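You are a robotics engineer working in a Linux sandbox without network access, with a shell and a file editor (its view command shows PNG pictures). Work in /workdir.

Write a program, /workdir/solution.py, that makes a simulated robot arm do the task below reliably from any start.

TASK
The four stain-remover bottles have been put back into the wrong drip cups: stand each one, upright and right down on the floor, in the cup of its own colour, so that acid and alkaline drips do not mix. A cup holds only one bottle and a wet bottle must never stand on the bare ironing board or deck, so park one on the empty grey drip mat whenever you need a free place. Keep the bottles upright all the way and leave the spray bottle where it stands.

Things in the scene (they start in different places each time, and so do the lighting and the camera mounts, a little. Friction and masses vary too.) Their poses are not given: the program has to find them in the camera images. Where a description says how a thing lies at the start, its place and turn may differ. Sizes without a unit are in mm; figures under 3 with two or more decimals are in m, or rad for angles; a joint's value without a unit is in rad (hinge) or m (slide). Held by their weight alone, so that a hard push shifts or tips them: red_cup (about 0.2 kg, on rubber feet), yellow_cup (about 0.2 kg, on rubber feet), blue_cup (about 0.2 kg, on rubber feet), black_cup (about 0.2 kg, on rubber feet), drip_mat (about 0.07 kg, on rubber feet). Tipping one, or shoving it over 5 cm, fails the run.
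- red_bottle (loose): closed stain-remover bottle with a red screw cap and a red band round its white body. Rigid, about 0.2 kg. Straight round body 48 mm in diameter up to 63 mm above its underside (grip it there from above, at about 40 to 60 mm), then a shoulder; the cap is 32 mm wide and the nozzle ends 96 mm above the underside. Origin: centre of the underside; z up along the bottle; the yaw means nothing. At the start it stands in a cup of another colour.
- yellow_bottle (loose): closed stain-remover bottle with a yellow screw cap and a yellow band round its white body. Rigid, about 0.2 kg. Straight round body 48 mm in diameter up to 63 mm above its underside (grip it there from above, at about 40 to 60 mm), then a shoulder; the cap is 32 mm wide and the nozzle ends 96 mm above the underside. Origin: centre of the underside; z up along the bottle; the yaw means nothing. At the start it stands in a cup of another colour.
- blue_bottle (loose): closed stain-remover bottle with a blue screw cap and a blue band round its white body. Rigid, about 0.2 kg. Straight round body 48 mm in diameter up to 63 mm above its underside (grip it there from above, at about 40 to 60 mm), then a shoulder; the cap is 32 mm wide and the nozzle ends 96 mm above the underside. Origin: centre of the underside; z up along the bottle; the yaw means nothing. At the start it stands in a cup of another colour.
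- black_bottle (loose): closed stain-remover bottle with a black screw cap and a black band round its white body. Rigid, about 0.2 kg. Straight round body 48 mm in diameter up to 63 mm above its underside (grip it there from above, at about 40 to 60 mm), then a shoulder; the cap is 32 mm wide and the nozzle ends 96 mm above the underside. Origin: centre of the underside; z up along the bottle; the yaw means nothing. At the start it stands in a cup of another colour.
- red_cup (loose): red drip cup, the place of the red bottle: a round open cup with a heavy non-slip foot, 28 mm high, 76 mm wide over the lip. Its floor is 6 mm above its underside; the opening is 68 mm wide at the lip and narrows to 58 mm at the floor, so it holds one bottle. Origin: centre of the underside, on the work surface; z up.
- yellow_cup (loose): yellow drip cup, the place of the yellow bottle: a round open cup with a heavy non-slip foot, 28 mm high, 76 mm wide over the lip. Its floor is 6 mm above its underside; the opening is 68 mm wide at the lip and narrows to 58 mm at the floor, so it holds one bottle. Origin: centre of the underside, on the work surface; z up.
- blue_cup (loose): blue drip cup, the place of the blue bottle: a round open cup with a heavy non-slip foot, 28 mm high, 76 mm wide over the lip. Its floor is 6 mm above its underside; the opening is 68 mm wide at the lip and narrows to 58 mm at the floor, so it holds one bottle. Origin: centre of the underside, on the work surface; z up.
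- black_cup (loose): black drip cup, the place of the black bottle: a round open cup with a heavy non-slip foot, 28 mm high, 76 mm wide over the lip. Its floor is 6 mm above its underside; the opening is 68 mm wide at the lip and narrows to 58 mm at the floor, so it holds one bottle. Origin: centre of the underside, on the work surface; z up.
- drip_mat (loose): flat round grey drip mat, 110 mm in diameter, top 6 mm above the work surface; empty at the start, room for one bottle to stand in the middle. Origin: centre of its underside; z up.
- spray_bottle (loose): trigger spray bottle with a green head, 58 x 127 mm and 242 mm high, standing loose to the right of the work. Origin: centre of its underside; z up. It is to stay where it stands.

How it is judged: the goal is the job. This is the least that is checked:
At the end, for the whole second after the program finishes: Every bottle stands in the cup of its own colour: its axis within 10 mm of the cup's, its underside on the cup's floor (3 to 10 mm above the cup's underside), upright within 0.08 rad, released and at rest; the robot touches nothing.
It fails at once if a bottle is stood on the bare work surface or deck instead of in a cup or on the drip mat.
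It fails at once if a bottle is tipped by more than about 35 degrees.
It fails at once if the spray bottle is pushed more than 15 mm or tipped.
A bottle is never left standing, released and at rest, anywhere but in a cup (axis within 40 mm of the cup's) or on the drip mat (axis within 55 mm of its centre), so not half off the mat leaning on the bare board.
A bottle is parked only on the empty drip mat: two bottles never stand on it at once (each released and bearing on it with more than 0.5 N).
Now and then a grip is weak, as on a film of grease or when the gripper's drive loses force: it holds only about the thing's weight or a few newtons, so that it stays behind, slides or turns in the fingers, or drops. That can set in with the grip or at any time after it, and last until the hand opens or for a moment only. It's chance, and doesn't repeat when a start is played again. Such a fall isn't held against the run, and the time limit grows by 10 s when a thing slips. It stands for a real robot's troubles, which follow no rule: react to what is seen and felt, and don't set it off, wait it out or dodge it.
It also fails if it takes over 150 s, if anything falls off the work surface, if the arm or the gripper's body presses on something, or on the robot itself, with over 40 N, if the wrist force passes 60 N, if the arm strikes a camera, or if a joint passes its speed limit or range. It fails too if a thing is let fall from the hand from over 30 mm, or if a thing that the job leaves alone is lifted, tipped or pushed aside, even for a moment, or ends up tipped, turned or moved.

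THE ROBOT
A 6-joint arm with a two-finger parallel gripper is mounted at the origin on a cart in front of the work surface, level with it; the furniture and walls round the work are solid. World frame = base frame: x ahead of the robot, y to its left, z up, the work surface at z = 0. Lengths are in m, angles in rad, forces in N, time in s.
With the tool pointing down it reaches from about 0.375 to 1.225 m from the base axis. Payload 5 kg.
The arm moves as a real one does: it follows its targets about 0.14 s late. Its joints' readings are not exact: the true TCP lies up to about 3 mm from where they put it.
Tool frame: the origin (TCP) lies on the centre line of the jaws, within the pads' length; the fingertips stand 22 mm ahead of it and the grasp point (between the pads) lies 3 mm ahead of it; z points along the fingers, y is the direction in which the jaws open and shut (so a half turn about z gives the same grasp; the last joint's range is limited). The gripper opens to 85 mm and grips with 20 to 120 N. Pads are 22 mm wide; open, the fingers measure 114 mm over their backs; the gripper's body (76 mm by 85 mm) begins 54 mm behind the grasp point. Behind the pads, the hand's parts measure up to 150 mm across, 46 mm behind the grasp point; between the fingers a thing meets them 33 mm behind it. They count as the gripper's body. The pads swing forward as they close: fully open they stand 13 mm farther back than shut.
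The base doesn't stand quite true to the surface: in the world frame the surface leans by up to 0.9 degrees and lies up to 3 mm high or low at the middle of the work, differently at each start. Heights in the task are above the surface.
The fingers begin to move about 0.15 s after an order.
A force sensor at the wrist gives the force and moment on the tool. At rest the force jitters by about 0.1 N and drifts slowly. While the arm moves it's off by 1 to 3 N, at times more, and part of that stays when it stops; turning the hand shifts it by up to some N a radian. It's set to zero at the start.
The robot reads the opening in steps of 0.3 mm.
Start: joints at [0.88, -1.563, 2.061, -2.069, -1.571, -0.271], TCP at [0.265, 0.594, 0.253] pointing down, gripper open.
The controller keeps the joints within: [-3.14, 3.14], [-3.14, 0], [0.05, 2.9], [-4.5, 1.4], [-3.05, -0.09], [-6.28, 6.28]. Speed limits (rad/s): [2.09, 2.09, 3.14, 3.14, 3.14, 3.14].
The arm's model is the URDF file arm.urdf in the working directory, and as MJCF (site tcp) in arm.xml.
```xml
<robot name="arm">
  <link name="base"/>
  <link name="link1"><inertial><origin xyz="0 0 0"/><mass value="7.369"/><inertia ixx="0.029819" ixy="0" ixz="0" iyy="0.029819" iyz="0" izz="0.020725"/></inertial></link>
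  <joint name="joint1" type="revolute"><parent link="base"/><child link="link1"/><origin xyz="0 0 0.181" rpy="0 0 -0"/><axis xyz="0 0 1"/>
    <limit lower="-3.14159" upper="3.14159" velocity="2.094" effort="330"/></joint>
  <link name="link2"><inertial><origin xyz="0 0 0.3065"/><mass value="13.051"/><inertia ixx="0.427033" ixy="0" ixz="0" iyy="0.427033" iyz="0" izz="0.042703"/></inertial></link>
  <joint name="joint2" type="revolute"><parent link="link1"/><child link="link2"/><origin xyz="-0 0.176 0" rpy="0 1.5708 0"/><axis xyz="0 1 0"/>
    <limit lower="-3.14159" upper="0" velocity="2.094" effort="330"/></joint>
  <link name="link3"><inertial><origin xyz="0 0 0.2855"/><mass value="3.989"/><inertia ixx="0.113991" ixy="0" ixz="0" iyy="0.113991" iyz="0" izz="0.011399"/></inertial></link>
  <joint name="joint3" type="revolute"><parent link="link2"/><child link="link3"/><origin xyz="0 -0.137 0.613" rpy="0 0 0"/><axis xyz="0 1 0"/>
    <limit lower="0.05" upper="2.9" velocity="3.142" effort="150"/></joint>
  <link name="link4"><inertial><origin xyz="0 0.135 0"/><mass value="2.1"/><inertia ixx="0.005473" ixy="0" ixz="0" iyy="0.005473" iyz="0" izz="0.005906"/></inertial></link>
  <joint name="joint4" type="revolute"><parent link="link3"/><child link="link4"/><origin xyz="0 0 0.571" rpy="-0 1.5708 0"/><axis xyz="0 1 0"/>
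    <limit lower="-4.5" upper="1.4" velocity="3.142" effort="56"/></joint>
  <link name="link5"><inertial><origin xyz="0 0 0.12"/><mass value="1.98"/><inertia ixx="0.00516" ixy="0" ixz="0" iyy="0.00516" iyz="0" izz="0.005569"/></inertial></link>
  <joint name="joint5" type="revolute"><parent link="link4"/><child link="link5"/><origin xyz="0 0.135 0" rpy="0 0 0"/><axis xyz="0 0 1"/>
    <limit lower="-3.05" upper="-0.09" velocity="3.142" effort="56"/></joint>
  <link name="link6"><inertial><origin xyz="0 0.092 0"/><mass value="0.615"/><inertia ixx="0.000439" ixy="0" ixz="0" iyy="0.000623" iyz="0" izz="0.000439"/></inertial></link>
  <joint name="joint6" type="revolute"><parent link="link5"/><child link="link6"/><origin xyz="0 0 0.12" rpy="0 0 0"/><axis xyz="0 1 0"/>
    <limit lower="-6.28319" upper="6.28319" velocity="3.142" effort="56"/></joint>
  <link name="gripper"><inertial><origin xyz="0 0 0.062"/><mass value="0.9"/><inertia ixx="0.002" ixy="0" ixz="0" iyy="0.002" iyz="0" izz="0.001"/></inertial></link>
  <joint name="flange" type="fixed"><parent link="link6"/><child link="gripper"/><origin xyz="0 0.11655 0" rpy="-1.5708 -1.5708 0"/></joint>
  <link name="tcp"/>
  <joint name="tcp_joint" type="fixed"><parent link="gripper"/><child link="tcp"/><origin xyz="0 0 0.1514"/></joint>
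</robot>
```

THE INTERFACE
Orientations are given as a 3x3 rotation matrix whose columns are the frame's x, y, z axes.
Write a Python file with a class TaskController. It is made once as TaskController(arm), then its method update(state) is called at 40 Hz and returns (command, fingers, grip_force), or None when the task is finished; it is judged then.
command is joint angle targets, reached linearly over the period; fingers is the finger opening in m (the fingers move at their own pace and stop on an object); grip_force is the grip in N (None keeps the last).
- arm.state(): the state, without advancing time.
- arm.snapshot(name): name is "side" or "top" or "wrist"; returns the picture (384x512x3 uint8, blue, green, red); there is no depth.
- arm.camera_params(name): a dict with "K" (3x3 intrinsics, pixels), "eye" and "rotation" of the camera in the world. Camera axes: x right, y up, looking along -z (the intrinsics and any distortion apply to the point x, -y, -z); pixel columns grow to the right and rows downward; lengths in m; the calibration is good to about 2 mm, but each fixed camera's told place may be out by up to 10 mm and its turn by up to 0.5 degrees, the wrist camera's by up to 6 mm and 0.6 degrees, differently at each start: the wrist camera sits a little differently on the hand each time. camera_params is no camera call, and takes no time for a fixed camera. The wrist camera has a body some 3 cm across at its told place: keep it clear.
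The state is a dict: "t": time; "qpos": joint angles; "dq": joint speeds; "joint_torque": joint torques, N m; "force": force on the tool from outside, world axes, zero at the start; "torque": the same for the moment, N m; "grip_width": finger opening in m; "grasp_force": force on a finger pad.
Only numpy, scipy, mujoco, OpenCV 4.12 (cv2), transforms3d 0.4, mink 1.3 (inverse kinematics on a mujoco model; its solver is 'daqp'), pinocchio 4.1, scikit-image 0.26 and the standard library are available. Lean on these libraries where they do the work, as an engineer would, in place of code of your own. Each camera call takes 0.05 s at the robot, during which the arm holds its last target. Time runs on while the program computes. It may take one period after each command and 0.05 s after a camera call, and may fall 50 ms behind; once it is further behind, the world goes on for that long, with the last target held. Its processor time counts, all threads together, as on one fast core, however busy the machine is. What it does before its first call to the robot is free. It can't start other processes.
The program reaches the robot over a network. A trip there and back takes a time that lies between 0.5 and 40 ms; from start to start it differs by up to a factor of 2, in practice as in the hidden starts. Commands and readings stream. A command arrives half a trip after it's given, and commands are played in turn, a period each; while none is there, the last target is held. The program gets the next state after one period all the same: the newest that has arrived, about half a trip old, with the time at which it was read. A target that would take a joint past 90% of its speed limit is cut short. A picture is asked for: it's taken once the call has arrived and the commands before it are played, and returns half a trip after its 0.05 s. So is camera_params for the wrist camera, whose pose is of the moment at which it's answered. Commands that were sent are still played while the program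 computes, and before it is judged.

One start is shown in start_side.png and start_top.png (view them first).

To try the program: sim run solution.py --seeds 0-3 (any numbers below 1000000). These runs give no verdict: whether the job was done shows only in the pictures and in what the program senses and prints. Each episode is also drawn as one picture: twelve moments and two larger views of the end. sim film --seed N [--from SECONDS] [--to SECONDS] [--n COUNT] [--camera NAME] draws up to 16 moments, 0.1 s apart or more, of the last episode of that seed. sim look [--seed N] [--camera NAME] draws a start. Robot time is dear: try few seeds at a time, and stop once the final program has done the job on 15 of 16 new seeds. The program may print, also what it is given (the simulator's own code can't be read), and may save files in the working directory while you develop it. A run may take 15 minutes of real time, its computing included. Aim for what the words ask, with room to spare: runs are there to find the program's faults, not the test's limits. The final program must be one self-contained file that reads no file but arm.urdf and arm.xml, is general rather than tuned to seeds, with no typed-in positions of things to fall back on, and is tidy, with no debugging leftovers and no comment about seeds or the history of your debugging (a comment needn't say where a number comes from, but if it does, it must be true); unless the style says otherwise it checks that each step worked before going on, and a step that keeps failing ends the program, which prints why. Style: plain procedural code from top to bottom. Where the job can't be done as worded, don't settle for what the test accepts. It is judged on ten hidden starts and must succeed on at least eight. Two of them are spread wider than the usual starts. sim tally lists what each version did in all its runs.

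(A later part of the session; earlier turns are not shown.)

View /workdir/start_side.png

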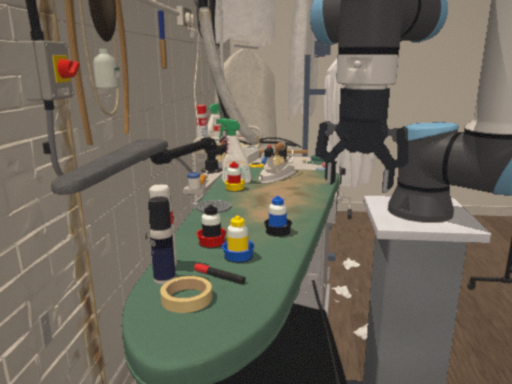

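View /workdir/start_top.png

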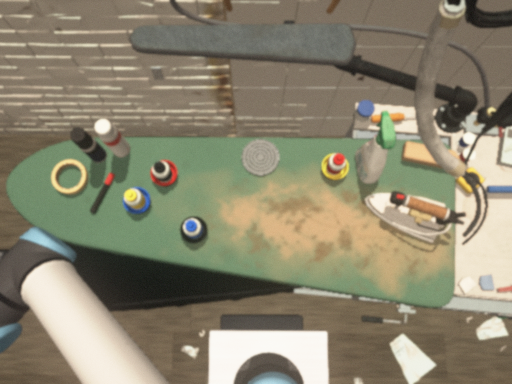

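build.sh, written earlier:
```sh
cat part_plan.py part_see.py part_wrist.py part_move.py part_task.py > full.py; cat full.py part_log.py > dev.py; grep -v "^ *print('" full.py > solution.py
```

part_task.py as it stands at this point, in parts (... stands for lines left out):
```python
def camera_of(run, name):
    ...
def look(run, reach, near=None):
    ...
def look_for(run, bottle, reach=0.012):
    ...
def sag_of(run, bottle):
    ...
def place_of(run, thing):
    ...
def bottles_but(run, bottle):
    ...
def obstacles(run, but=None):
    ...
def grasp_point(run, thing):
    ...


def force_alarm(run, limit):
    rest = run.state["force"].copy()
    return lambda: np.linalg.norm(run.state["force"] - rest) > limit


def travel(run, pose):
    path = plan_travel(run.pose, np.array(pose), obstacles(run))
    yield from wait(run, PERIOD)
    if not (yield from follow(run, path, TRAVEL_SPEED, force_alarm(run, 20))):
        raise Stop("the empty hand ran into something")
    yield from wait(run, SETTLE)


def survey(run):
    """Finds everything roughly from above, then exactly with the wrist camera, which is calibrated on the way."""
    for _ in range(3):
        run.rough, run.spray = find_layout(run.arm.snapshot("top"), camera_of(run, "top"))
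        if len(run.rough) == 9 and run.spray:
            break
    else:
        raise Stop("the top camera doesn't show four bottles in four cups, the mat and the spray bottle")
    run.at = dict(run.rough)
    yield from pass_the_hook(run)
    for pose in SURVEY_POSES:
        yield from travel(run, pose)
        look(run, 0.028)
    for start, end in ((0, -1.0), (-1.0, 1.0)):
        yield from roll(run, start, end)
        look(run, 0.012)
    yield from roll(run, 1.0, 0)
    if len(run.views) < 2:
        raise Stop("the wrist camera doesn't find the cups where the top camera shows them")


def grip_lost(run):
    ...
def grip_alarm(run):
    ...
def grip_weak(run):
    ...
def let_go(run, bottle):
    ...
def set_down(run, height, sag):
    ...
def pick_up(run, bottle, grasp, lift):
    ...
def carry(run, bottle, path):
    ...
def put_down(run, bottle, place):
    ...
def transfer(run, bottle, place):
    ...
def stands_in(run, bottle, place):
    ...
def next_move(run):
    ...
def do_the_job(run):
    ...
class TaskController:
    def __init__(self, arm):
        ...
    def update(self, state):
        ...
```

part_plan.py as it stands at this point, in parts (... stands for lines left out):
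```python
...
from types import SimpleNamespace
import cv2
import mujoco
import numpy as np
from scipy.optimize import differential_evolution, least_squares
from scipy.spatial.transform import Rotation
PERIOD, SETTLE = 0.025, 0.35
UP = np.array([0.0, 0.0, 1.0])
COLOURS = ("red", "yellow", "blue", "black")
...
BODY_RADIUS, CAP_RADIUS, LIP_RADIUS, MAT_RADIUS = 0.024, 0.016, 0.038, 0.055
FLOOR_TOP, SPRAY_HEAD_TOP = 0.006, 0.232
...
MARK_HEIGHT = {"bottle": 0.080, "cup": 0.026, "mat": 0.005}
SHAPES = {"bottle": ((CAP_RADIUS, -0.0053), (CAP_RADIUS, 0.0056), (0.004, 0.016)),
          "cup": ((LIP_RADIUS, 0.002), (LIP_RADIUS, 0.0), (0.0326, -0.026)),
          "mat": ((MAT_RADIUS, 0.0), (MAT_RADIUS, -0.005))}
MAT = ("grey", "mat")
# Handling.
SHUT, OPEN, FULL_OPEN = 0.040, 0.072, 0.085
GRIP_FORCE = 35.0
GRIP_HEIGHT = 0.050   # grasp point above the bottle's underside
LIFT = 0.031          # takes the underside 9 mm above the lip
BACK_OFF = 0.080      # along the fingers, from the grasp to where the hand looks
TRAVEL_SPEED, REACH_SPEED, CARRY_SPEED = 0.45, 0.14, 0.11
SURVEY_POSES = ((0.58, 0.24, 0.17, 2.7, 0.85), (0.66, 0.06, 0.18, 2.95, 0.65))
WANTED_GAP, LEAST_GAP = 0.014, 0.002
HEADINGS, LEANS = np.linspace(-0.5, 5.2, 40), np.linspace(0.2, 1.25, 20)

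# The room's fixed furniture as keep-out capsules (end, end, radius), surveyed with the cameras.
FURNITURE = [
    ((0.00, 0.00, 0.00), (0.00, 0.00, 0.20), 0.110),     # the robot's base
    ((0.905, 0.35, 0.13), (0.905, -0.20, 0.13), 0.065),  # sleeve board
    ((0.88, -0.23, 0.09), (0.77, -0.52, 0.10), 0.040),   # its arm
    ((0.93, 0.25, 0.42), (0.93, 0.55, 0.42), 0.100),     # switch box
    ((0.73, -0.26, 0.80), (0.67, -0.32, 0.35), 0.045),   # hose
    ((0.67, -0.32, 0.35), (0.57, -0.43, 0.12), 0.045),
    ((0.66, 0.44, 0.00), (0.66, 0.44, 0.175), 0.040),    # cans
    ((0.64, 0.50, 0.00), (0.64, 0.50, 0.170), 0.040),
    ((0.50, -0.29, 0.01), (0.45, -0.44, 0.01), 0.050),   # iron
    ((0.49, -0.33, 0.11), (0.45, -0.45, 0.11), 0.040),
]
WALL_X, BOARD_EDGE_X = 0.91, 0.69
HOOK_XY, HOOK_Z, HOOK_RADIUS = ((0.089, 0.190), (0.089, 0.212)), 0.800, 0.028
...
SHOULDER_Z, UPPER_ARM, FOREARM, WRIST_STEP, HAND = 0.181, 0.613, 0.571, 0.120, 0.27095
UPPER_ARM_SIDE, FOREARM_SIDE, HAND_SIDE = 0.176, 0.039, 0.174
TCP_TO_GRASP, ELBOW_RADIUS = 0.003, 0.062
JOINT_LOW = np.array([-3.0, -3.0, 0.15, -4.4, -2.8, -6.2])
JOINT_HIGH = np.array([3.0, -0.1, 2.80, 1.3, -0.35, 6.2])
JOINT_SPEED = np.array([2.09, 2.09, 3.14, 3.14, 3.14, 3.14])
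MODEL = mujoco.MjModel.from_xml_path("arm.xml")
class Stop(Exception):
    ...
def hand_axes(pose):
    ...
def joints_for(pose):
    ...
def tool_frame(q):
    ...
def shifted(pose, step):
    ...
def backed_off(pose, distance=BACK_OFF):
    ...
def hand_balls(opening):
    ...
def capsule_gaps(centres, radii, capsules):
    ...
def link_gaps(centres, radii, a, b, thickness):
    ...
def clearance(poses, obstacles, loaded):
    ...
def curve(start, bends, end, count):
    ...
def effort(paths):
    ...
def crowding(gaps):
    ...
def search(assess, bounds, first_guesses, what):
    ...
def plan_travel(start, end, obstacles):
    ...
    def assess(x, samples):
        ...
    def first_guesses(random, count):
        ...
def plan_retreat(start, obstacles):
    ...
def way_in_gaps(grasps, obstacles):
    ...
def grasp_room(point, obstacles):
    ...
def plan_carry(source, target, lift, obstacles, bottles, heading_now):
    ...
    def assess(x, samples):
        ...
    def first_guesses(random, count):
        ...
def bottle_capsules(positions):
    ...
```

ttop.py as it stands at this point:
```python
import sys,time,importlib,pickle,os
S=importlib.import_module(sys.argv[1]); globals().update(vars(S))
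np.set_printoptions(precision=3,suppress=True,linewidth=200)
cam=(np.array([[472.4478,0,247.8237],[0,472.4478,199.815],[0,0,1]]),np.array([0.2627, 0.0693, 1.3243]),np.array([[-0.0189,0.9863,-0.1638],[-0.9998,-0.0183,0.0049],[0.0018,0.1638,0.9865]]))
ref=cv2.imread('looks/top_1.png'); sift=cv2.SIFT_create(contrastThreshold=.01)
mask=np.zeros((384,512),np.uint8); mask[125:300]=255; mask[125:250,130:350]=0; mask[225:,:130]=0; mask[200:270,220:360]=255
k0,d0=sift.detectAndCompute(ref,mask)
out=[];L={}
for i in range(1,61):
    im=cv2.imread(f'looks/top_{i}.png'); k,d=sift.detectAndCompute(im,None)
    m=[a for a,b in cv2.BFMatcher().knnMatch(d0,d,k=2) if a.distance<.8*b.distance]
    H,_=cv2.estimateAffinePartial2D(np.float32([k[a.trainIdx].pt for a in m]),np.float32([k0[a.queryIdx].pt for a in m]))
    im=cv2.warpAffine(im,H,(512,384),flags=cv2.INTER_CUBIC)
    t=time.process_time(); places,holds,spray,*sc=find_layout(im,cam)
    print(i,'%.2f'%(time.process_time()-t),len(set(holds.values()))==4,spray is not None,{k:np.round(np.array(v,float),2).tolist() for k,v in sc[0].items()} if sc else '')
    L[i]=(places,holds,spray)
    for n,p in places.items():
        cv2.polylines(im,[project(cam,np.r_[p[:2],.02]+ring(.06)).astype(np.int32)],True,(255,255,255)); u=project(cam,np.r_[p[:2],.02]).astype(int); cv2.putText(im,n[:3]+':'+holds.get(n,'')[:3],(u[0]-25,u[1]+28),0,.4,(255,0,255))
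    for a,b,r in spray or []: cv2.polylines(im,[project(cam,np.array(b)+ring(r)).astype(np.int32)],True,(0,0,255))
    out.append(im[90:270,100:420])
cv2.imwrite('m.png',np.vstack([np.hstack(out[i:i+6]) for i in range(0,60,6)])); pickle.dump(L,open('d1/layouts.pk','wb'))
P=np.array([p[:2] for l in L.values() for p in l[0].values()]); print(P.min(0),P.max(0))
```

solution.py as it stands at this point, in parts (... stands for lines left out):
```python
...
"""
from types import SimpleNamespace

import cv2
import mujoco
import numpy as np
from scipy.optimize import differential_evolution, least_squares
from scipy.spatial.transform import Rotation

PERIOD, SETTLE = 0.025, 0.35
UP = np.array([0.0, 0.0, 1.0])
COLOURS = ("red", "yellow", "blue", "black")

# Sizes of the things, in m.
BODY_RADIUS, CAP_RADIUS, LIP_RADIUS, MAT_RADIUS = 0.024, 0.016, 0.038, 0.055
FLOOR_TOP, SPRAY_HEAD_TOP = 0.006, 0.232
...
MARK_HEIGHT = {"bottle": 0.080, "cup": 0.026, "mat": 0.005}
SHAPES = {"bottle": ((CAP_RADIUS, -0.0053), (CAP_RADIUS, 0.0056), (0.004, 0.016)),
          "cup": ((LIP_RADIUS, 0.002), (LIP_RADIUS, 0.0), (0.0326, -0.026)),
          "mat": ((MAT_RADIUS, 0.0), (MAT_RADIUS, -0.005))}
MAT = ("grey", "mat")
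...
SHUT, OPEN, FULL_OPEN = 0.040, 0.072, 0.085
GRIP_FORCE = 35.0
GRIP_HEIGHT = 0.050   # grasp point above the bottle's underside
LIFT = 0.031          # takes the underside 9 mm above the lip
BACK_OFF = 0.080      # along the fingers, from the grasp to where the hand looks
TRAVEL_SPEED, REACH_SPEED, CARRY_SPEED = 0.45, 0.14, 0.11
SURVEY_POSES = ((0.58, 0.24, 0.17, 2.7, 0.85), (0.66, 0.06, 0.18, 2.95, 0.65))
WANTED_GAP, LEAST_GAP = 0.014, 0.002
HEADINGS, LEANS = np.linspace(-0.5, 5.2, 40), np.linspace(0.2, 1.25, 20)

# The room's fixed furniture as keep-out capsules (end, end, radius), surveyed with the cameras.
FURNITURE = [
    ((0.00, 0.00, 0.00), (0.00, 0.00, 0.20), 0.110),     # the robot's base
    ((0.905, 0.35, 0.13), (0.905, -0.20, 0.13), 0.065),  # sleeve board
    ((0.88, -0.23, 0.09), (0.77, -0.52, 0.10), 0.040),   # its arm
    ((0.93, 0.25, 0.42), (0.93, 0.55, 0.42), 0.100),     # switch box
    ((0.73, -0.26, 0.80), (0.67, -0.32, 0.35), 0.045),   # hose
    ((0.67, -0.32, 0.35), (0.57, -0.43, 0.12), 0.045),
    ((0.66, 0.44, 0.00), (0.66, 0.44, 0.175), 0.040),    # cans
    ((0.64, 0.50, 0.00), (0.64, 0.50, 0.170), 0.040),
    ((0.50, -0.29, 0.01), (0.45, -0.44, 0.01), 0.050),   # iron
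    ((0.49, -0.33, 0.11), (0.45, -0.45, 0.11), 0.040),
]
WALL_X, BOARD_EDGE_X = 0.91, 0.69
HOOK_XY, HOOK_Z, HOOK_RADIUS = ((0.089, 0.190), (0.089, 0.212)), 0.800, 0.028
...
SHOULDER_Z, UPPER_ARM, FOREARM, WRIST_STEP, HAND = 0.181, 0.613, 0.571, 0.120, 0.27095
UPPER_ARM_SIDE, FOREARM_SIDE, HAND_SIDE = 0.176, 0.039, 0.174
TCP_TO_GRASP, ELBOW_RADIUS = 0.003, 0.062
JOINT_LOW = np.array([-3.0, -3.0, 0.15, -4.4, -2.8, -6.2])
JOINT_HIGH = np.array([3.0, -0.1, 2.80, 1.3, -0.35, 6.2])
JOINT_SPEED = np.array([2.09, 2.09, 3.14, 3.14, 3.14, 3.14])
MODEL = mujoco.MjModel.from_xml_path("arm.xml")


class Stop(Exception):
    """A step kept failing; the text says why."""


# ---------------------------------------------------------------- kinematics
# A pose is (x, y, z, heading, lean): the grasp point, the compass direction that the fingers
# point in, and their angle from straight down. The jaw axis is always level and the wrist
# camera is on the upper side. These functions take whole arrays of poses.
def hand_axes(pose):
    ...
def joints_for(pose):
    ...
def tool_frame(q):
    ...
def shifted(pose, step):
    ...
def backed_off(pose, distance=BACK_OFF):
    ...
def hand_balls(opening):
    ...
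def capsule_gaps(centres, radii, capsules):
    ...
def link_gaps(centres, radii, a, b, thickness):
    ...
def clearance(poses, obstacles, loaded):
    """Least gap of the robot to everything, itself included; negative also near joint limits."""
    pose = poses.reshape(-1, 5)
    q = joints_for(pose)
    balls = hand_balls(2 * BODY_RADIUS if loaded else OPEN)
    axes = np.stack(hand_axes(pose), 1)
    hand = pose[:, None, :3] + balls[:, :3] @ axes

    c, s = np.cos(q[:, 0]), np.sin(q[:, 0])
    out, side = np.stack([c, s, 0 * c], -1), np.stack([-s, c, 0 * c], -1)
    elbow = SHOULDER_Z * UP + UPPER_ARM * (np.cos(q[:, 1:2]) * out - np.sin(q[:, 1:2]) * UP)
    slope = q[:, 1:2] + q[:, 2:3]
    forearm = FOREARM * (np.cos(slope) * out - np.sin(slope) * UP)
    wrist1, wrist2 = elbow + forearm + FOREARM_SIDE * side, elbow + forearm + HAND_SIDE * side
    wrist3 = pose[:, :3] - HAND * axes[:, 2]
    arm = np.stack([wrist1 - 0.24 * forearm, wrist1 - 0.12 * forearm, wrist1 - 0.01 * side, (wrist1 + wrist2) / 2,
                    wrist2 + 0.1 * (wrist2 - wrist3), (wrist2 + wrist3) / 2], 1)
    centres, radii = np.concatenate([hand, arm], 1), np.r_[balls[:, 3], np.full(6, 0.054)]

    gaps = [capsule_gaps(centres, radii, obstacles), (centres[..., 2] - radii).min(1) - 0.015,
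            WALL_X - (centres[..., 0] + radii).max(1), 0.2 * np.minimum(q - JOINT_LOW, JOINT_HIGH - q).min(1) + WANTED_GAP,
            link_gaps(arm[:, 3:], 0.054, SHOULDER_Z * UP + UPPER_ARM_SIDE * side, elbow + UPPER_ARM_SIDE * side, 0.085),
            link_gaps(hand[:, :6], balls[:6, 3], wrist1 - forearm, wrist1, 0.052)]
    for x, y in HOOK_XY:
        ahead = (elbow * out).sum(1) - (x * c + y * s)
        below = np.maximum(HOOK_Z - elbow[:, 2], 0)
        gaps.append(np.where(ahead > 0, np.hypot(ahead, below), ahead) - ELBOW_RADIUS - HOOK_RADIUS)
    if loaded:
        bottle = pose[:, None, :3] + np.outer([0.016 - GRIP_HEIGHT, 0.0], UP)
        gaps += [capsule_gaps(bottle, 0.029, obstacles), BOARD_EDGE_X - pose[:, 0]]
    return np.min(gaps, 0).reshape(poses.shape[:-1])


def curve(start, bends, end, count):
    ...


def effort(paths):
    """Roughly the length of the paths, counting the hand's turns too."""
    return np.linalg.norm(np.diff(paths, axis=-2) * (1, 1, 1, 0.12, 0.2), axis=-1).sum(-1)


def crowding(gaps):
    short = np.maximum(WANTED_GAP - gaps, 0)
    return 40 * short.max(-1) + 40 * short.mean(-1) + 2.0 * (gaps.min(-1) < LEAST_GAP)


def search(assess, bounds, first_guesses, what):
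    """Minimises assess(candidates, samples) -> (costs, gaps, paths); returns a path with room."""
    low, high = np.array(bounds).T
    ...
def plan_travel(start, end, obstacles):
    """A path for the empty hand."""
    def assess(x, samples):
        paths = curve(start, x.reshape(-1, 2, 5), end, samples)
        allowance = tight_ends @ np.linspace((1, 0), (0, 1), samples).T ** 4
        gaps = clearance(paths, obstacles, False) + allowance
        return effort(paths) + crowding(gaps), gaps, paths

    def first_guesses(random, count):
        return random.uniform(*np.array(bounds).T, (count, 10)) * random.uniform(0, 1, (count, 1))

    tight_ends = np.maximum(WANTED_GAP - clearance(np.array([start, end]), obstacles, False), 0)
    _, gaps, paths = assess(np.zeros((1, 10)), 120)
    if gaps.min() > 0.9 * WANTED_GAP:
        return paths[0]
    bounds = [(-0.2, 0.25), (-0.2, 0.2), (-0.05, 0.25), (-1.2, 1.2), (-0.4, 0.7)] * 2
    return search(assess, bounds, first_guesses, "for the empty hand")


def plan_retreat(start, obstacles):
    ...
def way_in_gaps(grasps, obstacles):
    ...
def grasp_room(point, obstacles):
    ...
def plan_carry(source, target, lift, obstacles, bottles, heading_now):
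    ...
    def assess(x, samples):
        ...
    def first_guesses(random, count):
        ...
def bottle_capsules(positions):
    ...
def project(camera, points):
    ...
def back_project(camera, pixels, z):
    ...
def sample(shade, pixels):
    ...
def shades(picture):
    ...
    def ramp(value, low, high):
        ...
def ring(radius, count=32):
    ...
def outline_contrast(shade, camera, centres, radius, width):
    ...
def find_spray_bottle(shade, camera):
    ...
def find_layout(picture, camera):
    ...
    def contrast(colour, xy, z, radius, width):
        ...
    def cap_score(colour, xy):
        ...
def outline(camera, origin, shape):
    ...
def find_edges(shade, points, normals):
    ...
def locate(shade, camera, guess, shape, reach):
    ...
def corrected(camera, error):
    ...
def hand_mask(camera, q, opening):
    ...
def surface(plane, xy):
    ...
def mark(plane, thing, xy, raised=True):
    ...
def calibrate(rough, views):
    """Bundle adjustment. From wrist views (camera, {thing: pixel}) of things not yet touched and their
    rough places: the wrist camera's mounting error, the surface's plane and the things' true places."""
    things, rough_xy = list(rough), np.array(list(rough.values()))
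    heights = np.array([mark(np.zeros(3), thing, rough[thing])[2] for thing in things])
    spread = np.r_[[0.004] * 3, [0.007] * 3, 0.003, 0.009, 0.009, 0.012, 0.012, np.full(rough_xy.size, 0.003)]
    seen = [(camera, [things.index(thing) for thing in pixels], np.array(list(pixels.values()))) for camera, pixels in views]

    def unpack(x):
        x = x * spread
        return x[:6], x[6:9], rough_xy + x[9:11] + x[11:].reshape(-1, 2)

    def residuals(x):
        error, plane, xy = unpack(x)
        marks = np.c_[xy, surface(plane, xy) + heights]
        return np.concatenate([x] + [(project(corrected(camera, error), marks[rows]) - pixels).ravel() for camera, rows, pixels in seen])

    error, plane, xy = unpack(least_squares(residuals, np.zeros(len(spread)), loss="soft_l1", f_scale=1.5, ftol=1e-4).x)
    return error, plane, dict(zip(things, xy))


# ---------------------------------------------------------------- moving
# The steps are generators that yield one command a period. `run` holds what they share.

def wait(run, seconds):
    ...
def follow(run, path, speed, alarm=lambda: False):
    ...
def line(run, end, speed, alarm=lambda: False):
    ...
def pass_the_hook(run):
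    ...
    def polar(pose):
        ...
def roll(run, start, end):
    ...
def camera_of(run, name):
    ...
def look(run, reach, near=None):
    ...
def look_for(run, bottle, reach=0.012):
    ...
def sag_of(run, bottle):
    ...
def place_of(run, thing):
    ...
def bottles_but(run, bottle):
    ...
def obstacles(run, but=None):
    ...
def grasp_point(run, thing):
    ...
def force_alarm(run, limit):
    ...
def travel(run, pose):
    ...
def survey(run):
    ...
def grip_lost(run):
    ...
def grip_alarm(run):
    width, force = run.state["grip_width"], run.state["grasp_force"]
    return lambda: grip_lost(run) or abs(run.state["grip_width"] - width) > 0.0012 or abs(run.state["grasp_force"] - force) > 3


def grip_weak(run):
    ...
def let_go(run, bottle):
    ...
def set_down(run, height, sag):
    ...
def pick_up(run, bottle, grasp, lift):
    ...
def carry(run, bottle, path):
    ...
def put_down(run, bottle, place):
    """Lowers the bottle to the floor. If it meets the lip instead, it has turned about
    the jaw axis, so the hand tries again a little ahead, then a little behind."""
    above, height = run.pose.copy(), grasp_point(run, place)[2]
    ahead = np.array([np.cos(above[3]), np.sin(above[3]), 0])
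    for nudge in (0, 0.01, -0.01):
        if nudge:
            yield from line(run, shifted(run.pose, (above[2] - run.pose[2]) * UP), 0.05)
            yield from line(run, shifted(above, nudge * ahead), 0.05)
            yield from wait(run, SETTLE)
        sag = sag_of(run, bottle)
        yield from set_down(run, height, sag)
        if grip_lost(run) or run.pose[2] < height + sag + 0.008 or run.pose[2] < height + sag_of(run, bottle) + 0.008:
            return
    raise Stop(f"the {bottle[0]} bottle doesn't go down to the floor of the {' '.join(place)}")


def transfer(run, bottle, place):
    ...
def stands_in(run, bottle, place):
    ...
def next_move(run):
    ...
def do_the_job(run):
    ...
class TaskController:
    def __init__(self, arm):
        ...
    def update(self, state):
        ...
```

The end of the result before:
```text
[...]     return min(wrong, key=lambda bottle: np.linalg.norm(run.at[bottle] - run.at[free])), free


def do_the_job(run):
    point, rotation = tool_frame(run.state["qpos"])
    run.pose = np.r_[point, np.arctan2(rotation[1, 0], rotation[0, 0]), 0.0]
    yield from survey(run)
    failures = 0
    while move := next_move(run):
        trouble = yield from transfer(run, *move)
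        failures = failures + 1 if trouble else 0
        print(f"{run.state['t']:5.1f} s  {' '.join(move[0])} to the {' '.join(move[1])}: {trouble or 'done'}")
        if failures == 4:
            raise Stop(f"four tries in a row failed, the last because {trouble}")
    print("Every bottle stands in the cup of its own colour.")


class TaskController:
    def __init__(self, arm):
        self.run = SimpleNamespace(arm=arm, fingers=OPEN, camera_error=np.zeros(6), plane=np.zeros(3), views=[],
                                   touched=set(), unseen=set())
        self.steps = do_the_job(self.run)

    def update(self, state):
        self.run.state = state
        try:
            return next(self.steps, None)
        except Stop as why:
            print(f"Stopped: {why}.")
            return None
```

```bash
cd /workdir; python - <<'E'
s=open('part_plan.py').read()
s=s.replace("from scipy.spatial.transform import Rotation\n","")
s=s.replace("BOARD_EDGE_X - pose[:, 0]]","BOARD_EDGE_X - BODY_RADIUS - pose[:, 0]]")
s=s.replace('''    """A step kept failing; the text says why."""''','''    """The job can't go on; the text says why."""''')
s=s.replace("negative also near joint limits","small also near joint limits")
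s=s.replace('''    gaps = [capsule_gaps(centres, radii, obstacles), (centres[..., 2] - radii).min(1) - 0.015,
            WALL_X - (centres[..., 0] + radii).max(1), 0.2 * np.minimum(q - JOINT_LOW, JOINT_HIGH - q).min(1) + WANTED_GAP,
            link_gaps(arm[:, 3:], 0.054, SHOULDER_Z * UP + UPPER_ARM_SIDE * side, elbow + UPPER_ARM_SIDE * side, 0.085),
''','''    gaps = [capsule_gaps(centres, radii, obstacles),
            (centres[..., 2] - radii).min(1) - 0.015,  # with WANTED_GAP, this keeps the hand above the cups' lips
            WALL_X - (centres[..., 0] + radii).max(1),
            0.2 * np.minimum(q - JOINT_LOW, JOINT_HIGH - q).min(1) + WANTED_GAP,
            link_gaps(arm[:, 3:], 0.054, SHOULDER_Z * UP + UPPER_ARM_SIDE * side, elbow + UPPER_ARM_SIDE * side, 0.085),
''')
s=s.replace('''    tight_ends = np.maximum(WANTED_GAP - clearance(np.array([start, end]), obstacles, False), 0)
''','''    end_gaps = clearance(np.array([start, end]), obstacles, False)
    if end_gaps[1] < -0.005:
        raise Stop("there is no room where the empty hand should go")
    tight_ends = np.maximum(WANTED_GAP - end_gaps, 0)
''')
s=s.replace('def crowding(gaps):\n','def crowding(gaps):\n    """The cost of having less room than wanted."""\n')
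s=s.replace("# The room's fixed furniture as keep-out capsules (end, end, radius), surveyed with the cameras.","# The room's fixtures, measured in camera pictures, as generous keep-out capsules (end, end, radius).")
open('part_plan.py','w').write(s)
s=open('part_task.py').read()
s=s.replace('''    return lambda: grip_lost(run) or abs(run.state["grip_width"] - width) > 0.0012 or abs(run.state["grasp_force"] - force) > 3''','''    return lambda: (grip_lost(run) or abs(run.state["grip_width"] - width) > 0.0012
                    or abs(run.state["grasp_force"] - force) > 3)''')
s=s.replace('''If it meets the lip instead, it has turned about
    the jaw axis,''','''If it meets the lip instead, it may have turned about
    the jaw axis,''')
open('part_task.py','w').write(s)
s=open('part_wrist.py').read()
s=s.replace('''        return np.concatenate([x] + [(project(corrected(camera, error), marks[rows]) - pixels).ravel() for camera, rows, pixels in seen])''','''        misses = [project(corrected(camera, error), marks[rows]) - pixels for camera, rows, pixels in seen]
        return np.r_[x, np.concatenate(misses).ravel()]''')
s=s.replace('''    error, plane, xy = unpack(least_squares(residuals, np.zeros(len(spread)), loss="soft_l1", f_scale=1.5, ftol=1e-4).x)
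''','''    fit = least_squares(residuals, np.zeros(len(spread)), loss="soft_l1", f_scale=1.5, ftol=1e-4)
    error, plane, xy = unpack(fit.x)
''')
s=s.replace('''    spread = np.r_''','''    # The unknowns' likely sizes: camera shift and turn, plane, the top camera's common error, each thing's own.
    spread = np.r_''')
open('part_wrist.py','w').write(s)
E
sh build.sh; sed -n 290,515p solution.py; awk 'length>125' solution.py
cat > twide.py <<'E'
import sys,time,pickle
from solution import *
rng=np.random.default_rng(int(sys.argv[1])); import itertools
D=[p for p in itertools.permutations(range(4)) if all(i!=x for i,x in enumerate(p))]
for ep in range(25):
    sp=np.array([.61,-.24])+rng.uniform([-.1,-.03],[.04,.06]); a=rng.uniform(-.7,.4); u=np.array([np.cos(a),np.sin(a)]); P=[]
    while len(P)<5:
        c=rng.uniform([.36,-.22],[.655,.44])
        if np.hypot(*c)>.39 and all(np.linalg.norm(c-x)>(.1 if len(P)<4 else .115) for x in P) and np.linalg.norm(c-sp+.025*u)>.14 and np.linalg.norm(c-[.66,.44])>.12 and np.linalg.norm(c-[.5,-.28])>.11: P.append(c)
    run=SimpleNamespace(at={MAT:P[4]},unseen=set(),plane=np.zeros(3),spray=[((*(sp+k*u),0),(*(sp+k*u),.225),.042) for k in (-.05,0,.05)],pose=np.array(SURVEY_POSES[1]))
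    for i,b in enumerate(D[rng.integers(9)]): run.at[COLOURS[i],'cup']=run.at[COLOURS[b],'bottle']=P[i]
    g=1
    try:
      while mv:=next_move(run):
        b,d=mv; ob=obstacles(run,b)
        path=plan_carry(grasp_point(run,b),grasp_point(run,d),LIFT,ob,bottles_but(run,b),run.pose[3])
        g=min(g,clearance(path,ob,True).min(),way_in_gaps(shifted(path[[0,-1]],-LIFT*UP),ob).min())
        plan_travel(run.pose,backed_off(shifted(path[0],-LIFT*UP)),obstacles(run))
        run.pose=plan_retreat(shifted(path[-1],-LIFT*UP),ob); run.at[b]=run.at[d]
      print('ok%d'%(g*1e3),end=' ')
    except Stop as e:
        r=[grasp_room(grasp_point(run,x),ob).max(1) for x in (b,d)]
        print('\nFAIL',e,run.at[b].round(2),run.at[d].round(2),bottles_but(run,b).round(2).tolist(),sp.round(2),[round(x.max()*1e3) for x in r+[np.minimum(*r)]])
E
export OMP_NUM_THREADS=1; for a in 1 2 3 4; do python twide.py $a > d1/w$a.txt & done; wait; cat d1/w?.txt
```

```text
        by_lean = liking[0].max(1) * liking[1].max(1)
        rows = random.choice(len(LEANS), count, p=by_lean / by_lean.sum())
        headings = [[random.choice(HEADINGS, p=end[row] / end[row].sum()) for end in liking] for row in rows]
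        bends = random.uniform(*np.array(bend * 2).T, (count, 8)) * random.uniform(0, 1, (count, 1))
        return np.c_[np.c_[LEANS[rows], headings] + random.normal(0, 0.02, (count, 3)), bends]

    rooms = [grasp_room(point, obstacles) for point in (source, target)]
    bend = [(-0.25, 0.25), (-0.25, 0.25), (0, 0.16), (-1.2, 1.2)]
    bounds = [LEANS[[0, -1]], HEADINGS[[0, -1]], HEADINGS[[0, -1]]] + bend * 2
    return search(assess, bounds, first_guesses, "to carry the bottle")


def bottle_capsules(positions):
    return [((x, y, 0.0), (x, y, top), radius) for x, y, *_ in positions for top, radius in ((0.058, 0.027), (0.087, 0.018))]


# ---------------------------------------------------------------- seeing
# A camera is (K, eye, rotation), as the robot tells them.

def project(camera, points):
    K, eye, rotation = camera
    local = (points - eye) @ rotation * (1, -1, -1)
    return local[..., :2] / np.maximum(local[..., 2:], 1e-3) @ K[:2, :2].T + K[:2, 2]


def back_project(camera, pixels, z):
    """Where the pixels' rays reach height z."""
    K, eye, rotation = camera
    flat = (pixels - K[:2, 2]) / K.diagonal()[:2]
    rays = np.concatenate([flat * (1, -1), -np.ones_like(flat[..., :1])], -1) @ rotation.T
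    return eye + rays * (z - eye[2]) / rays[..., 2:]


def sample(shade, pixels):
    """Values of a picture at the pixels; NaN outside it."""
    grid = pixels.reshape(-1, pixels.shape[-2], 2).astype(np.float32)
    return cv2.remap(shade, grid, None, cv2.INTER_LINEAR, borderValue=np.nan).reshape(pixels.shape[:-1])


def shades(picture):
    """How much each pixel looks like each thing's colour."""
    b, g, r = cv2.split(picture.astype(np.float32) + 4)
    bright = np.maximum(np.maximum(r, g), b)
    green = g - np.maximum(r, b)
    board = green > 0.08 * g
    board_light = np.median(bright[board]) if board.mean() > 0.02 else np.median(bright)

    def ramp(value, low, high):
        return np.clip((value - low) / (high - low), 0, 1)

    return {"red": ramp((r - np.maximum(g, b)) / bright, 0.25, 0.6),
            "yellow": ramp((np.minimum(r, g) - b - np.abs(r - g) / 2) / bright, 0.2, 0.45),
            "blue": ramp((b - np.maximum(r, g)) / bright, 0.05, 0.35),
            "black": ramp(bright / board_light, 0.75, 0.3) * ramp(green / g, 0.2, 0.06),
            "grey": np.clip(5 * np.log(b / g), -3, 0.6),
            "green": green / np.median(green[board]) if board.any() else 0 * green}


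def ring(radius, count=32):
    angle = np.arange(count) * 2 * np.pi / count
    return radius * np.stack([np.cos(angle), np.sin(angle), 0 * angle], -1)


def outline_contrast(shade, camera, centres, radius, width):
    """Shade just inside a level circle less the shade just outside it, all the way round."""
    inside, outside = (sample(shade, project(camera, centres[:, None] + ring(radius + step))) for step in (-width, width))
    return np.nan_to_num(inside - outside)


def find_spray_bottle(shade, camera):
    """Keep-out capsules under the spray bottle's bright green head."""
    mask = cv2.morphologyEx((cv2.blur(shade["green"], (3, 3)) > 1.5).astype(np.uint8), cv2.MORPH_OPEN, np.ones((3, 3)))
    count, labels = cv2.connectedComponents(mask)
    best = None
    for label in range(1, count):
        points = back_project(camera, np.argwhere(labels == label)[:, ::-1].astype(float), SPRAY_HEAD_TOP)[:, :2]
        if points[:, 1].mean() < 0 and 40 < len(points) < 900 and (best is None or len(points) > len(best)):
            best = points
    if best is None:
        return None
    middle = best.mean(0)
    along = np.linalg.svd(best - middle, full_matrices=False)[2][0]
    return [((*(middle + step * along), 0.0), (*(middle + step * along), 0.225), 0.042) for step in (-0.05, 0, 0.05)]


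def find_layout(picture, camera):
    """From the top picture: the rough place of every thing, and the spray bottle's keep-out."""
    shade = shades(picture)
    grid = np.stack(np.meshgrid(np.arange(0.28, BOARD_EDGE_X, 0.004), np.arange(-0.33, 0.52, 0.004)), -1).reshape(-1, 2)

    def contrast(colour, xy, z, radius, width):
        return outline_contrast(shade[colour], camera, np.c_[xy, np.full(len(xy), z)], radius, width)

    def cap_score(colour, xy):
        around = (xy[:, None] + np.r_[ring(0.004, 8), ring(0, 1)][:, :2]).reshape(-1, 2)
        score = contrast(colour, around, FLOOR_TOP + MARK_HEIGHT["bottle"], CAP_RADIUS, 0.005).mean(1)
        return score.reshape(len(xy), -1).max(1)

    places = {}
    for colour in COLOURS:
        lip = contrast(colour, grid, MARK_HEIGHT["cup"], LIP_RADIUS, 0.004).mean(1)
        likely = np.argsort(lip)[-400:]
        score = np.array([lip[likely] * cap_score(cap, grid[likely]) * (cap != colour) for cap in COLOURS])
        cap, best = np.unravel_index(score.argmax(), score.shape)
        if score.max() > 0.1:
            places[colour, "cup"] = places[COLOURS[cap], "bottle"] = grid[likely[best]]
    rim = np.tanh(1.5 * contrast("grey", grid, MARK_HEIGHT["mat"], MAT_RADIUS, 0.006)).mean(1)
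    for xy in places.values():
        rim[np.linalg.norm(grid - xy, axis=1) < 0.08] = 0
    if rim.max() > 0.4:
        places[MAT] = grid[rim.argmax()]
    return places, find_spray_bottle(shade, camera)


def outline(camera, origin, shape):
    """Evenly spaced pixels on the silhouette of a stack of circles, with outward normals."""
    rim = project(camera, np.concatenate([origin + ring(radius, 48) + (0, 0, z) for radius, z in shape]))
    hull = cv2.convexHull(rim.astype(np.float32))[:, 0].astype(float)
    hull = np.r_[hull, hull[:1]]
    length = np.r_[0, np.cumsum(np.linalg.norm(np.diff(hull, axis=0), axis=1))]
    spots = np.linspace(0, length[-1], 72, endpoint=False)
    points = np.stack([np.interp(spots, length, column) for column in hull.T], -1)
    normals = (np.roll(points, -1, 0) - np.roll(points, 1, 0))[:, ::-1] * (1, -1)
    return points, normals / np.linalg.norm(normals, axis=1, keepdims=True)


def find_edges(shade, points, normals):
    """How far along each normal the shade falls off, and where it clearly does."""
    steps = np.arange(-5, 5.01, 0.5)
    profile = sample(shade, points[:, None] + normals[:, None] * steps[:, None])
    fall = np.nan_to_num(profile[:, :-2] - profile[:, 2:])
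    near_peak = np.abs(steps[1:-1] - steps[1:-1][fall.argmax(1)][:, None]) <= 1
    weight = np.maximum(fall, 0) * near_peak + 1e-9
    return (weight * steps[1:-1]).sum(1) / weight.sum(1), (weight.sum(1) > 0.5) & ~np.isnan(profile).any(1)


def locate(shade, camera, guess, shape, reach):
    """Fits a shape's silhouette within `reach` of the guess, at the guess's height.
    Returns its mark and the number of outline points that agree; None and 0 if too few do."""
    pixel = project(camera, guess)
    if (guess - camera[1]) @ camera[2][:, 2] > -0.05 or np.any(np.abs(pixel - (256, 192)) > (280, 215)):
        return None, 0
    span = reach * camera[0][0, 0] / np.linalg.norm(guess - camera[1])
    shifts = np.stack(np.meshgrid(*[np.arange(-span, span + 1, 2.0)] * 2), -1).reshape(-1, 1, 2)
    points, normals = outline(camera, guess, shape)
    contrast = sample(shade, shifts + points - 2.5 * normals) - sample(shade, shifts + points + 2.5 * normals)
    pixel = pixel + shifts[np.clip(np.nan_to_num(contrast), -0.6, 0.6).sum(1).argmax(), 0]
    for _ in range(3):
        points, normals = outline(camera, back_project(camera, pixel, guess[2]), shape)
        offsets, clear = find_edges(shade, points, normals)
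        if clear.sum() < 20:
            return None, 0
        fit = least_squares(lambda shift: normals[clear] @ shift - offsets[clear], (0, 0), loss="cauchy", f_scale=0.7)
        pixel = pixel + fit.x
    agreeing = normals[clear][np.abs(fit.fun) < 1.3]
    if len(agreeing) < 26 or np.linalg.eigvalsh(agreeing.T @ agreeing)[0] < 7:
        return None, 0
    return back_project(camera, pixel, guess[2]), len(agreeing)


def corrected(camera, error):
    """The camera moved by error[:3] and turned by error[3:], both in its own frame."""
    K, eye, rotation = camera
    return K, eye + rotation @ error[:3], rotation @ cv2.Rodrigues(error[3:6])[0]


def hand_mask(camera, q, opening):
    """The pixels that the fingers and the palm may cover."""
    point, rotation = tool_frame(q)
    mask = np.zeros((384, 512), np.uint8)
    for *centre, radius in hand_balls(opening)[6:]:
        centre = point + rotation @ centre
        size = camera[0][0, 0] * radius / np.linalg.norm(centre - camera[1])
        cv2.circle(mask, tuple(project(camera, centre).astype(int).tolist()), int(size), 1, -1)
    return mask > 0


def surface(plane, xy):
    """Height of the work surface, which leans a little."""
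    return plane[0] + (xy - (0.52, 0.1)) @ plane[1:]


def mark(plane, thing, xy, raised=True):
    """The point that the cameras look for on a thing; raised means a bottle on a cup's floor or the mat."""
    base = FLOOR_TOP if thing[1] == "bottle" and raised else 0.0
    return np.r_[xy, surface(plane, xy) + base + MARK_HEIGHT[thing[1]]]


def calibrate(rough, views):
    """Bundle adjustment. From wrist views (camera, {thing: pixel}) of things not yet touched and their
    rough places: the wrist camera's mounting error, the surface's plane and the things' true places."""
    things, rough_xy = list(rough), np.array(list(rough.values()))
    heights = np.array([mark(np.zeros(3), thing, rough[thing])[2] for thing in things])
    # The unknowns' likely sizes: camera shift and turn, plane, the top camera's common error, each thing's own.
    spread = np.r_[[0.004] * 3, [0.007] * 3, 0.003, 0.009, 0.009, 0.012, 0.012, np.full(rough_xy.size, 0.003)]
    seen = [(camera, [things.index(thing) for thing in pixels], np.array(list(pixels.values()))) for camera, pixels in views]

    def unpack(x):
        x = x * spread
        return x[:6], x[6:9], rough_xy + x[9:11] + x[11:].reshape(-1, 2)

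    def residuals(x):
        error, plane, xy = unpack(x)
        marks = np.c_[xy, surface(plane, xy) + heights]
        misses = [project(corrected(camera, error), marks[rows]) - pixels for camera, rows, pixels in seen]
        return np.r_[x, np.concatenate(misses).ravel()]

    fit = least_squares(residuals, np.zeros(len(spread)), loss="soft_l1", f_scale=1.5, ftol=1e-4)
    error, plane, xy = unpack(fit.x)
    return error, plane, dict(zip(things, xy))


# ---------------------------------------------------------------- moving
# The steps are generators that yield one command a period. `run` holds what they share.

def wait(run, seconds):
    for _ in range(round(seconds / PERIOD)):
        yield joints_for(run.pose), run.fingers, GRIP_FORCE


def follow(run, path, speed, alarm=lambda: False):
    """Runs along the path with smooth ramps. If alarm() comes true it returns False, having
    taken back the last few commands, which the lagging arm has not yet carried out."""
    slowest = np.abs(np.diff(joints_for(path), axis=0) / (0.5 * JOINT_SPEED)).max(1)
    steps = np.maximum(slowest, np.linalg.norm(np.diff(path[:, :3], axis=0), axis=1) / speed)
    clock = np.r_[0, np.cumsum(steps + 1e-9)]
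ok7 ok13 ok9 ok11 ok12 ok14 ok13 ok13 ok11 ok13 
FAIL no way with enough room was found for the empty hand [ 0.37 -0.17] [0.58 0.  ] [[0.39, 0.42], [0.5, 0.36], [0.41, 0.03]] [ 0.51 -0.23] [25, 28, 23]
ok12 ok7 ok12 ok8 ok13 ok14 ok12 ok13 ok13 ok4 ok7 ok13 ok13 ok11 ok13 ok10 ok9 ok13 ok14 ok11 ok12 ok14 ok13 ok2 ok13 ok13 ok13 ok14 ok14 ok13 ok13 ok9 ok14 ok14 ok11 ok12 ok13 ok11 ok9 ok11 ok13 ok13 ok3 ok11 ok12 ok13 ok13 ok8 ok9 ok13 ok10 ok11 ok13 ok8 ok11 ok14 ok2 ok12 ok14 ok13 ok12 ok4 ok13 ok10 ok12 ok10 ok11 ok12 ok9 ok6 ok8 ok10 ok8 
FAIL no way with enough room was found for the empty hand [ 0.56 -0.06] [ 0.36 -0.16] [[0.63, 0.05], [0.43, 0.0], [0.56, 0.26]] [ 0.52 -0.24] [27, 28, 17]
ok11 ok13 
FAIL no way with enough room was found for the empty hand [0.43 0.38] [0.44 0.15] [[0.4, -0.19], [0.45, -0.06], [0.53, 0.4]] [ 0.58 -0.19] [23, 28, 23]
ok8 ok13 ok11 ok5 ok13 ok13 ok11 ok12 ok12 ok10 ok7 ok13
```

```bash
cd /workdir; python - <<'E'
s=open('part_task.py').read()
a=s.index("def travel("); b=s.index("def survey")
s=s[:a]+'''def travel(run, pose):
    """Takes the empty hand to a pose; if no direct way is found, by way of a survey pose."""
    try:
        paths = [plan_travel(run.pose, pose, obstacles(run))]
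    except Stop:
        paths = [plan_travel(start, end, obstacles(run)) for start, end in ((run.pose, SURVEY_POSES[1]), (SURVEY_POSES[1], pose))]
    yield from wait(run, PERIOD)
    for path in paths:
        if not (yield from follow(run, path, TRAVEL_SPEED, force_alarm(run, 20))):
            raise Stop("the empty hand ran into something")
    yield from wait(run, SETTLE)


'''+s[b:]
s=s.replace("        paths = [plan_travel(start, end, obstacles(run)) for start, end in ((run.pose, SURVEY_POSES[1]), (SURVEY_POSES[1], pose))]","        via = SURVEY_POSES[1]\n        paths = [plan_travel(run.pose, via, obstacles(run)), plan_travel(via, pose, obstacles(run))]")
open('part_task.py','w').write(s)
s=open('part_plan.py').read()
s=s.replace("SURVEY_POSES = ((0.58, 0.24, 0.17, 2.7, 0.85), (0.66, 0.06, 0.18, 2.95, 0.65))","SURVEY_POSES = np.array([(0.58, 0.24, 0.17, 2.7, 0.85), (0.66, 0.06, 0.18, 2.95, 0.65)])")
open('part_plan.py','w').write(s)
s=open('part_wrist.py').read()
s=s.replace("span = reach * camera[0][0, 0] / np.linalg.norm(guess - camera[1])","span = min(reach * camera[0][0, 0] / np.linalg.norm(guess - camera[1]), 120)")
open('part_wrist.py','w').write(s)
s=open('twide.py').read()
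s=s.replace("        plan_travel(run.pose,backed_off(shifted(path[0],-LIFT*UP)),obstacles(run))\n","        run.state={'force':np.zeros(3)}; run.fingers=OPEN; Q=np.array([c[0] for c in travel(run,backed_off(shifted(path[0],-LIFT*UP)))]); assert (np.abs(np.diff(Q,axis=0))/PERIOD/JOINT_SPEED).max()<.8\n")
open('twide.py','w').write(s)
s=open('ttop.py').read()
s=s[:s.index("    t=time.process_time()")]+'''    places,spray=find_layout(im,cam); P,holds,sp=OLD[i]
    err=max([np.linalg.norm(places[c,'cup']-P[c]) for c in COLOURS]+[np.linalg.norm(places[holds[c],'bottle']-P[c]) for c in COLOURS]+[np.linalg.norm(places[MAT]-P['mat'])])
    g=cv2.blur(shades(im)['green'],(3,3)); u=project(cam,np.r_[spray[1][0][:2],.232]).astype(int); w=g[u[1]-25:u[1]+25,u[0]-25:u[0]+25]
    print('%d:%d/%d/%d'%(i,len(places),err*1e3,(w>1.5).sum()),end=' ')
'''
open('ttop2.py','w').write(s.replace("out=[];L={}","OLD=pickle.load(open('d1/layouts.pk','rb'))"))
E
sh build.sh; export OMP_NUM_THREADS=1; for a in 1 4; do python twide.py $a > d1/w$a.txt & done; python ttop2.py solution; wait; echo; cat d1/w[14].txt; echo; grep -c FAIL d1/w?.txt
cat > part_fault2.py <<'E'
_TC2 = TaskController
class TaskController(_TC2):
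    def __init__(s, arm):
        super().__init__(arm); s.grips=0; s.prev=OPEN
    def update(s, st):
        r = super().update(st)
        if r is None or st['t']>48: return None
        if s.run.fingers==SHUT and s.prev==OPEN: s.grips+=1; s.start=s.run.pose.copy(); s.on=False
        s.prev=s.run.fingers
        if s.grips in (1,2) and s.run.fingers==SHUT:
            s.on|=np.linalg.norm(s.run.pose[:3]-s.start[:3])>(0.01,0.05)[s.grips-1]
            if s.on: return r[0],r[1],20.
        return r
E
cat dev.py part_fault2.py > fault.py; sim run fault.py --seeds 7
```

```text
1:9/4/384 2:9/4/407 3:9/4/403 4:9/5/349 5:9/5/323 6:9/4/386 7:9/0/393 8:9/4/412 9:9/4/343 10:9/0/357 11:9/4/392 12:9/5/375 13:9/4/368 14:9/5/334 15:9/4/342 16:9/5/352 17:9/4/406 18:9/4/354 19:9/4/367 20:9/4/376 21:9/4/369 22:9/5/351 23:9/0/483 24:9/4/345 25:9/0/333 26:9/4/393 27:9/4/342 28:9/4/373 29:9/4/331 30:9/4/392 31:9/4/284 32:9/4/365 33:9/4/385 34:9/4/384 35:9/0/365 36:9/5/343 37:9/5/356 38:9/4/339 39:9/4/422 40:9/4/353 41:9/4/357 42:9/5/354 43:9/5/374 44:9/4/385 45:9/5/378 46:9/4/343 47:9/4/361 48:9/4/334 49:9/5/405 50:9/4/364 51:9/4/378 52:9/4/430 53:9/4/350 54:9/5/352 55:9/4/339 56:9/4/363 57:9/4/395 58:9/4/372 59:9/4/358 60:9/4/370 
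ok7 ok13 ok9 ok11 ok12 ok14 ok13 ok13 ok11 ok13 ok9 ok12 ok7 ok12 ok8 ok13 ok14 ok12 ok13 ok13 ok4 ok7 ok13 ok13 ok11 ok12 ok10 ok11 ok12 ok9 ok6 ok8 ok10 ok8 ok8 ok11 ok13 
FAIL no way with enough room was found to carry the bottle [ 0.4  -0.19] [0.43 0.38] [[0.45, -0.06], [0.53, 0.4], [0.44, 0.15]] [ 0.58 -0.19] [28, 23, 23]
ok8 ok13 ok11 ok5 ok13 ok13 ok11 ok12 ok12 ok10 ok7 ok13 
d1/w1.txt:0
d1/w2.txt:0
d1/w3.txt:0
d1/w4.txt:1
seed 7: ran (49.35 s, 3.68 s of it while the program computed)
  peaks (forces smoothed over 0.04 s; joint_speed as a share of its limit): {'wrist_N': 9.3, 'joint_speed': 0.64}
  printed:
    logs/237271.pk
    plan 13.05 ('black', 'bottle') ('grey', 'mat') [ 43.5891 170.3027 157.9048] 0.09329570035100167
    lifted 17.7083 0.0011 35.99314771592617
    short 19.35 True 0.0013 35.99251041188836 0.04722900000000001
    down 24.1083 0.0015 0.001
    placed 25.8333 [-0.0002 -0.0003]
     25.8 s  black bottle to the grey mat: done
    plan 25.8333 ('red', 'bottle') ('red', 'cup') [ 50.2946 163.9955 207.2415] 0.09215351434618418
    lifted 30.7083 0.0014 36.05329793645069
    short 31.7917 False 0.0028 39.49451075401157 0.046956000000000005
    short 33.375 True 0.0028 39.49032641015947 0.046956000000000005
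    down 37.925 0.0028 0.0032
    placed 39.65 [0.0003 0.0008]
     39.6 s  red bottle to the red cup: done
    plan 39.65 ('yellow', 'bottle') ('yellow', 'cup') [ 50.5942 219.3363 166.9922] 0.09152662706105309
    lifted 44.675 0.0015 36.04704879457131
    short 47.05 True 0.0009 36.059077992103994 0.04722900000000001
seed 7 drawn, picture: /workdir/pics/film_21_7.png
1 run
```

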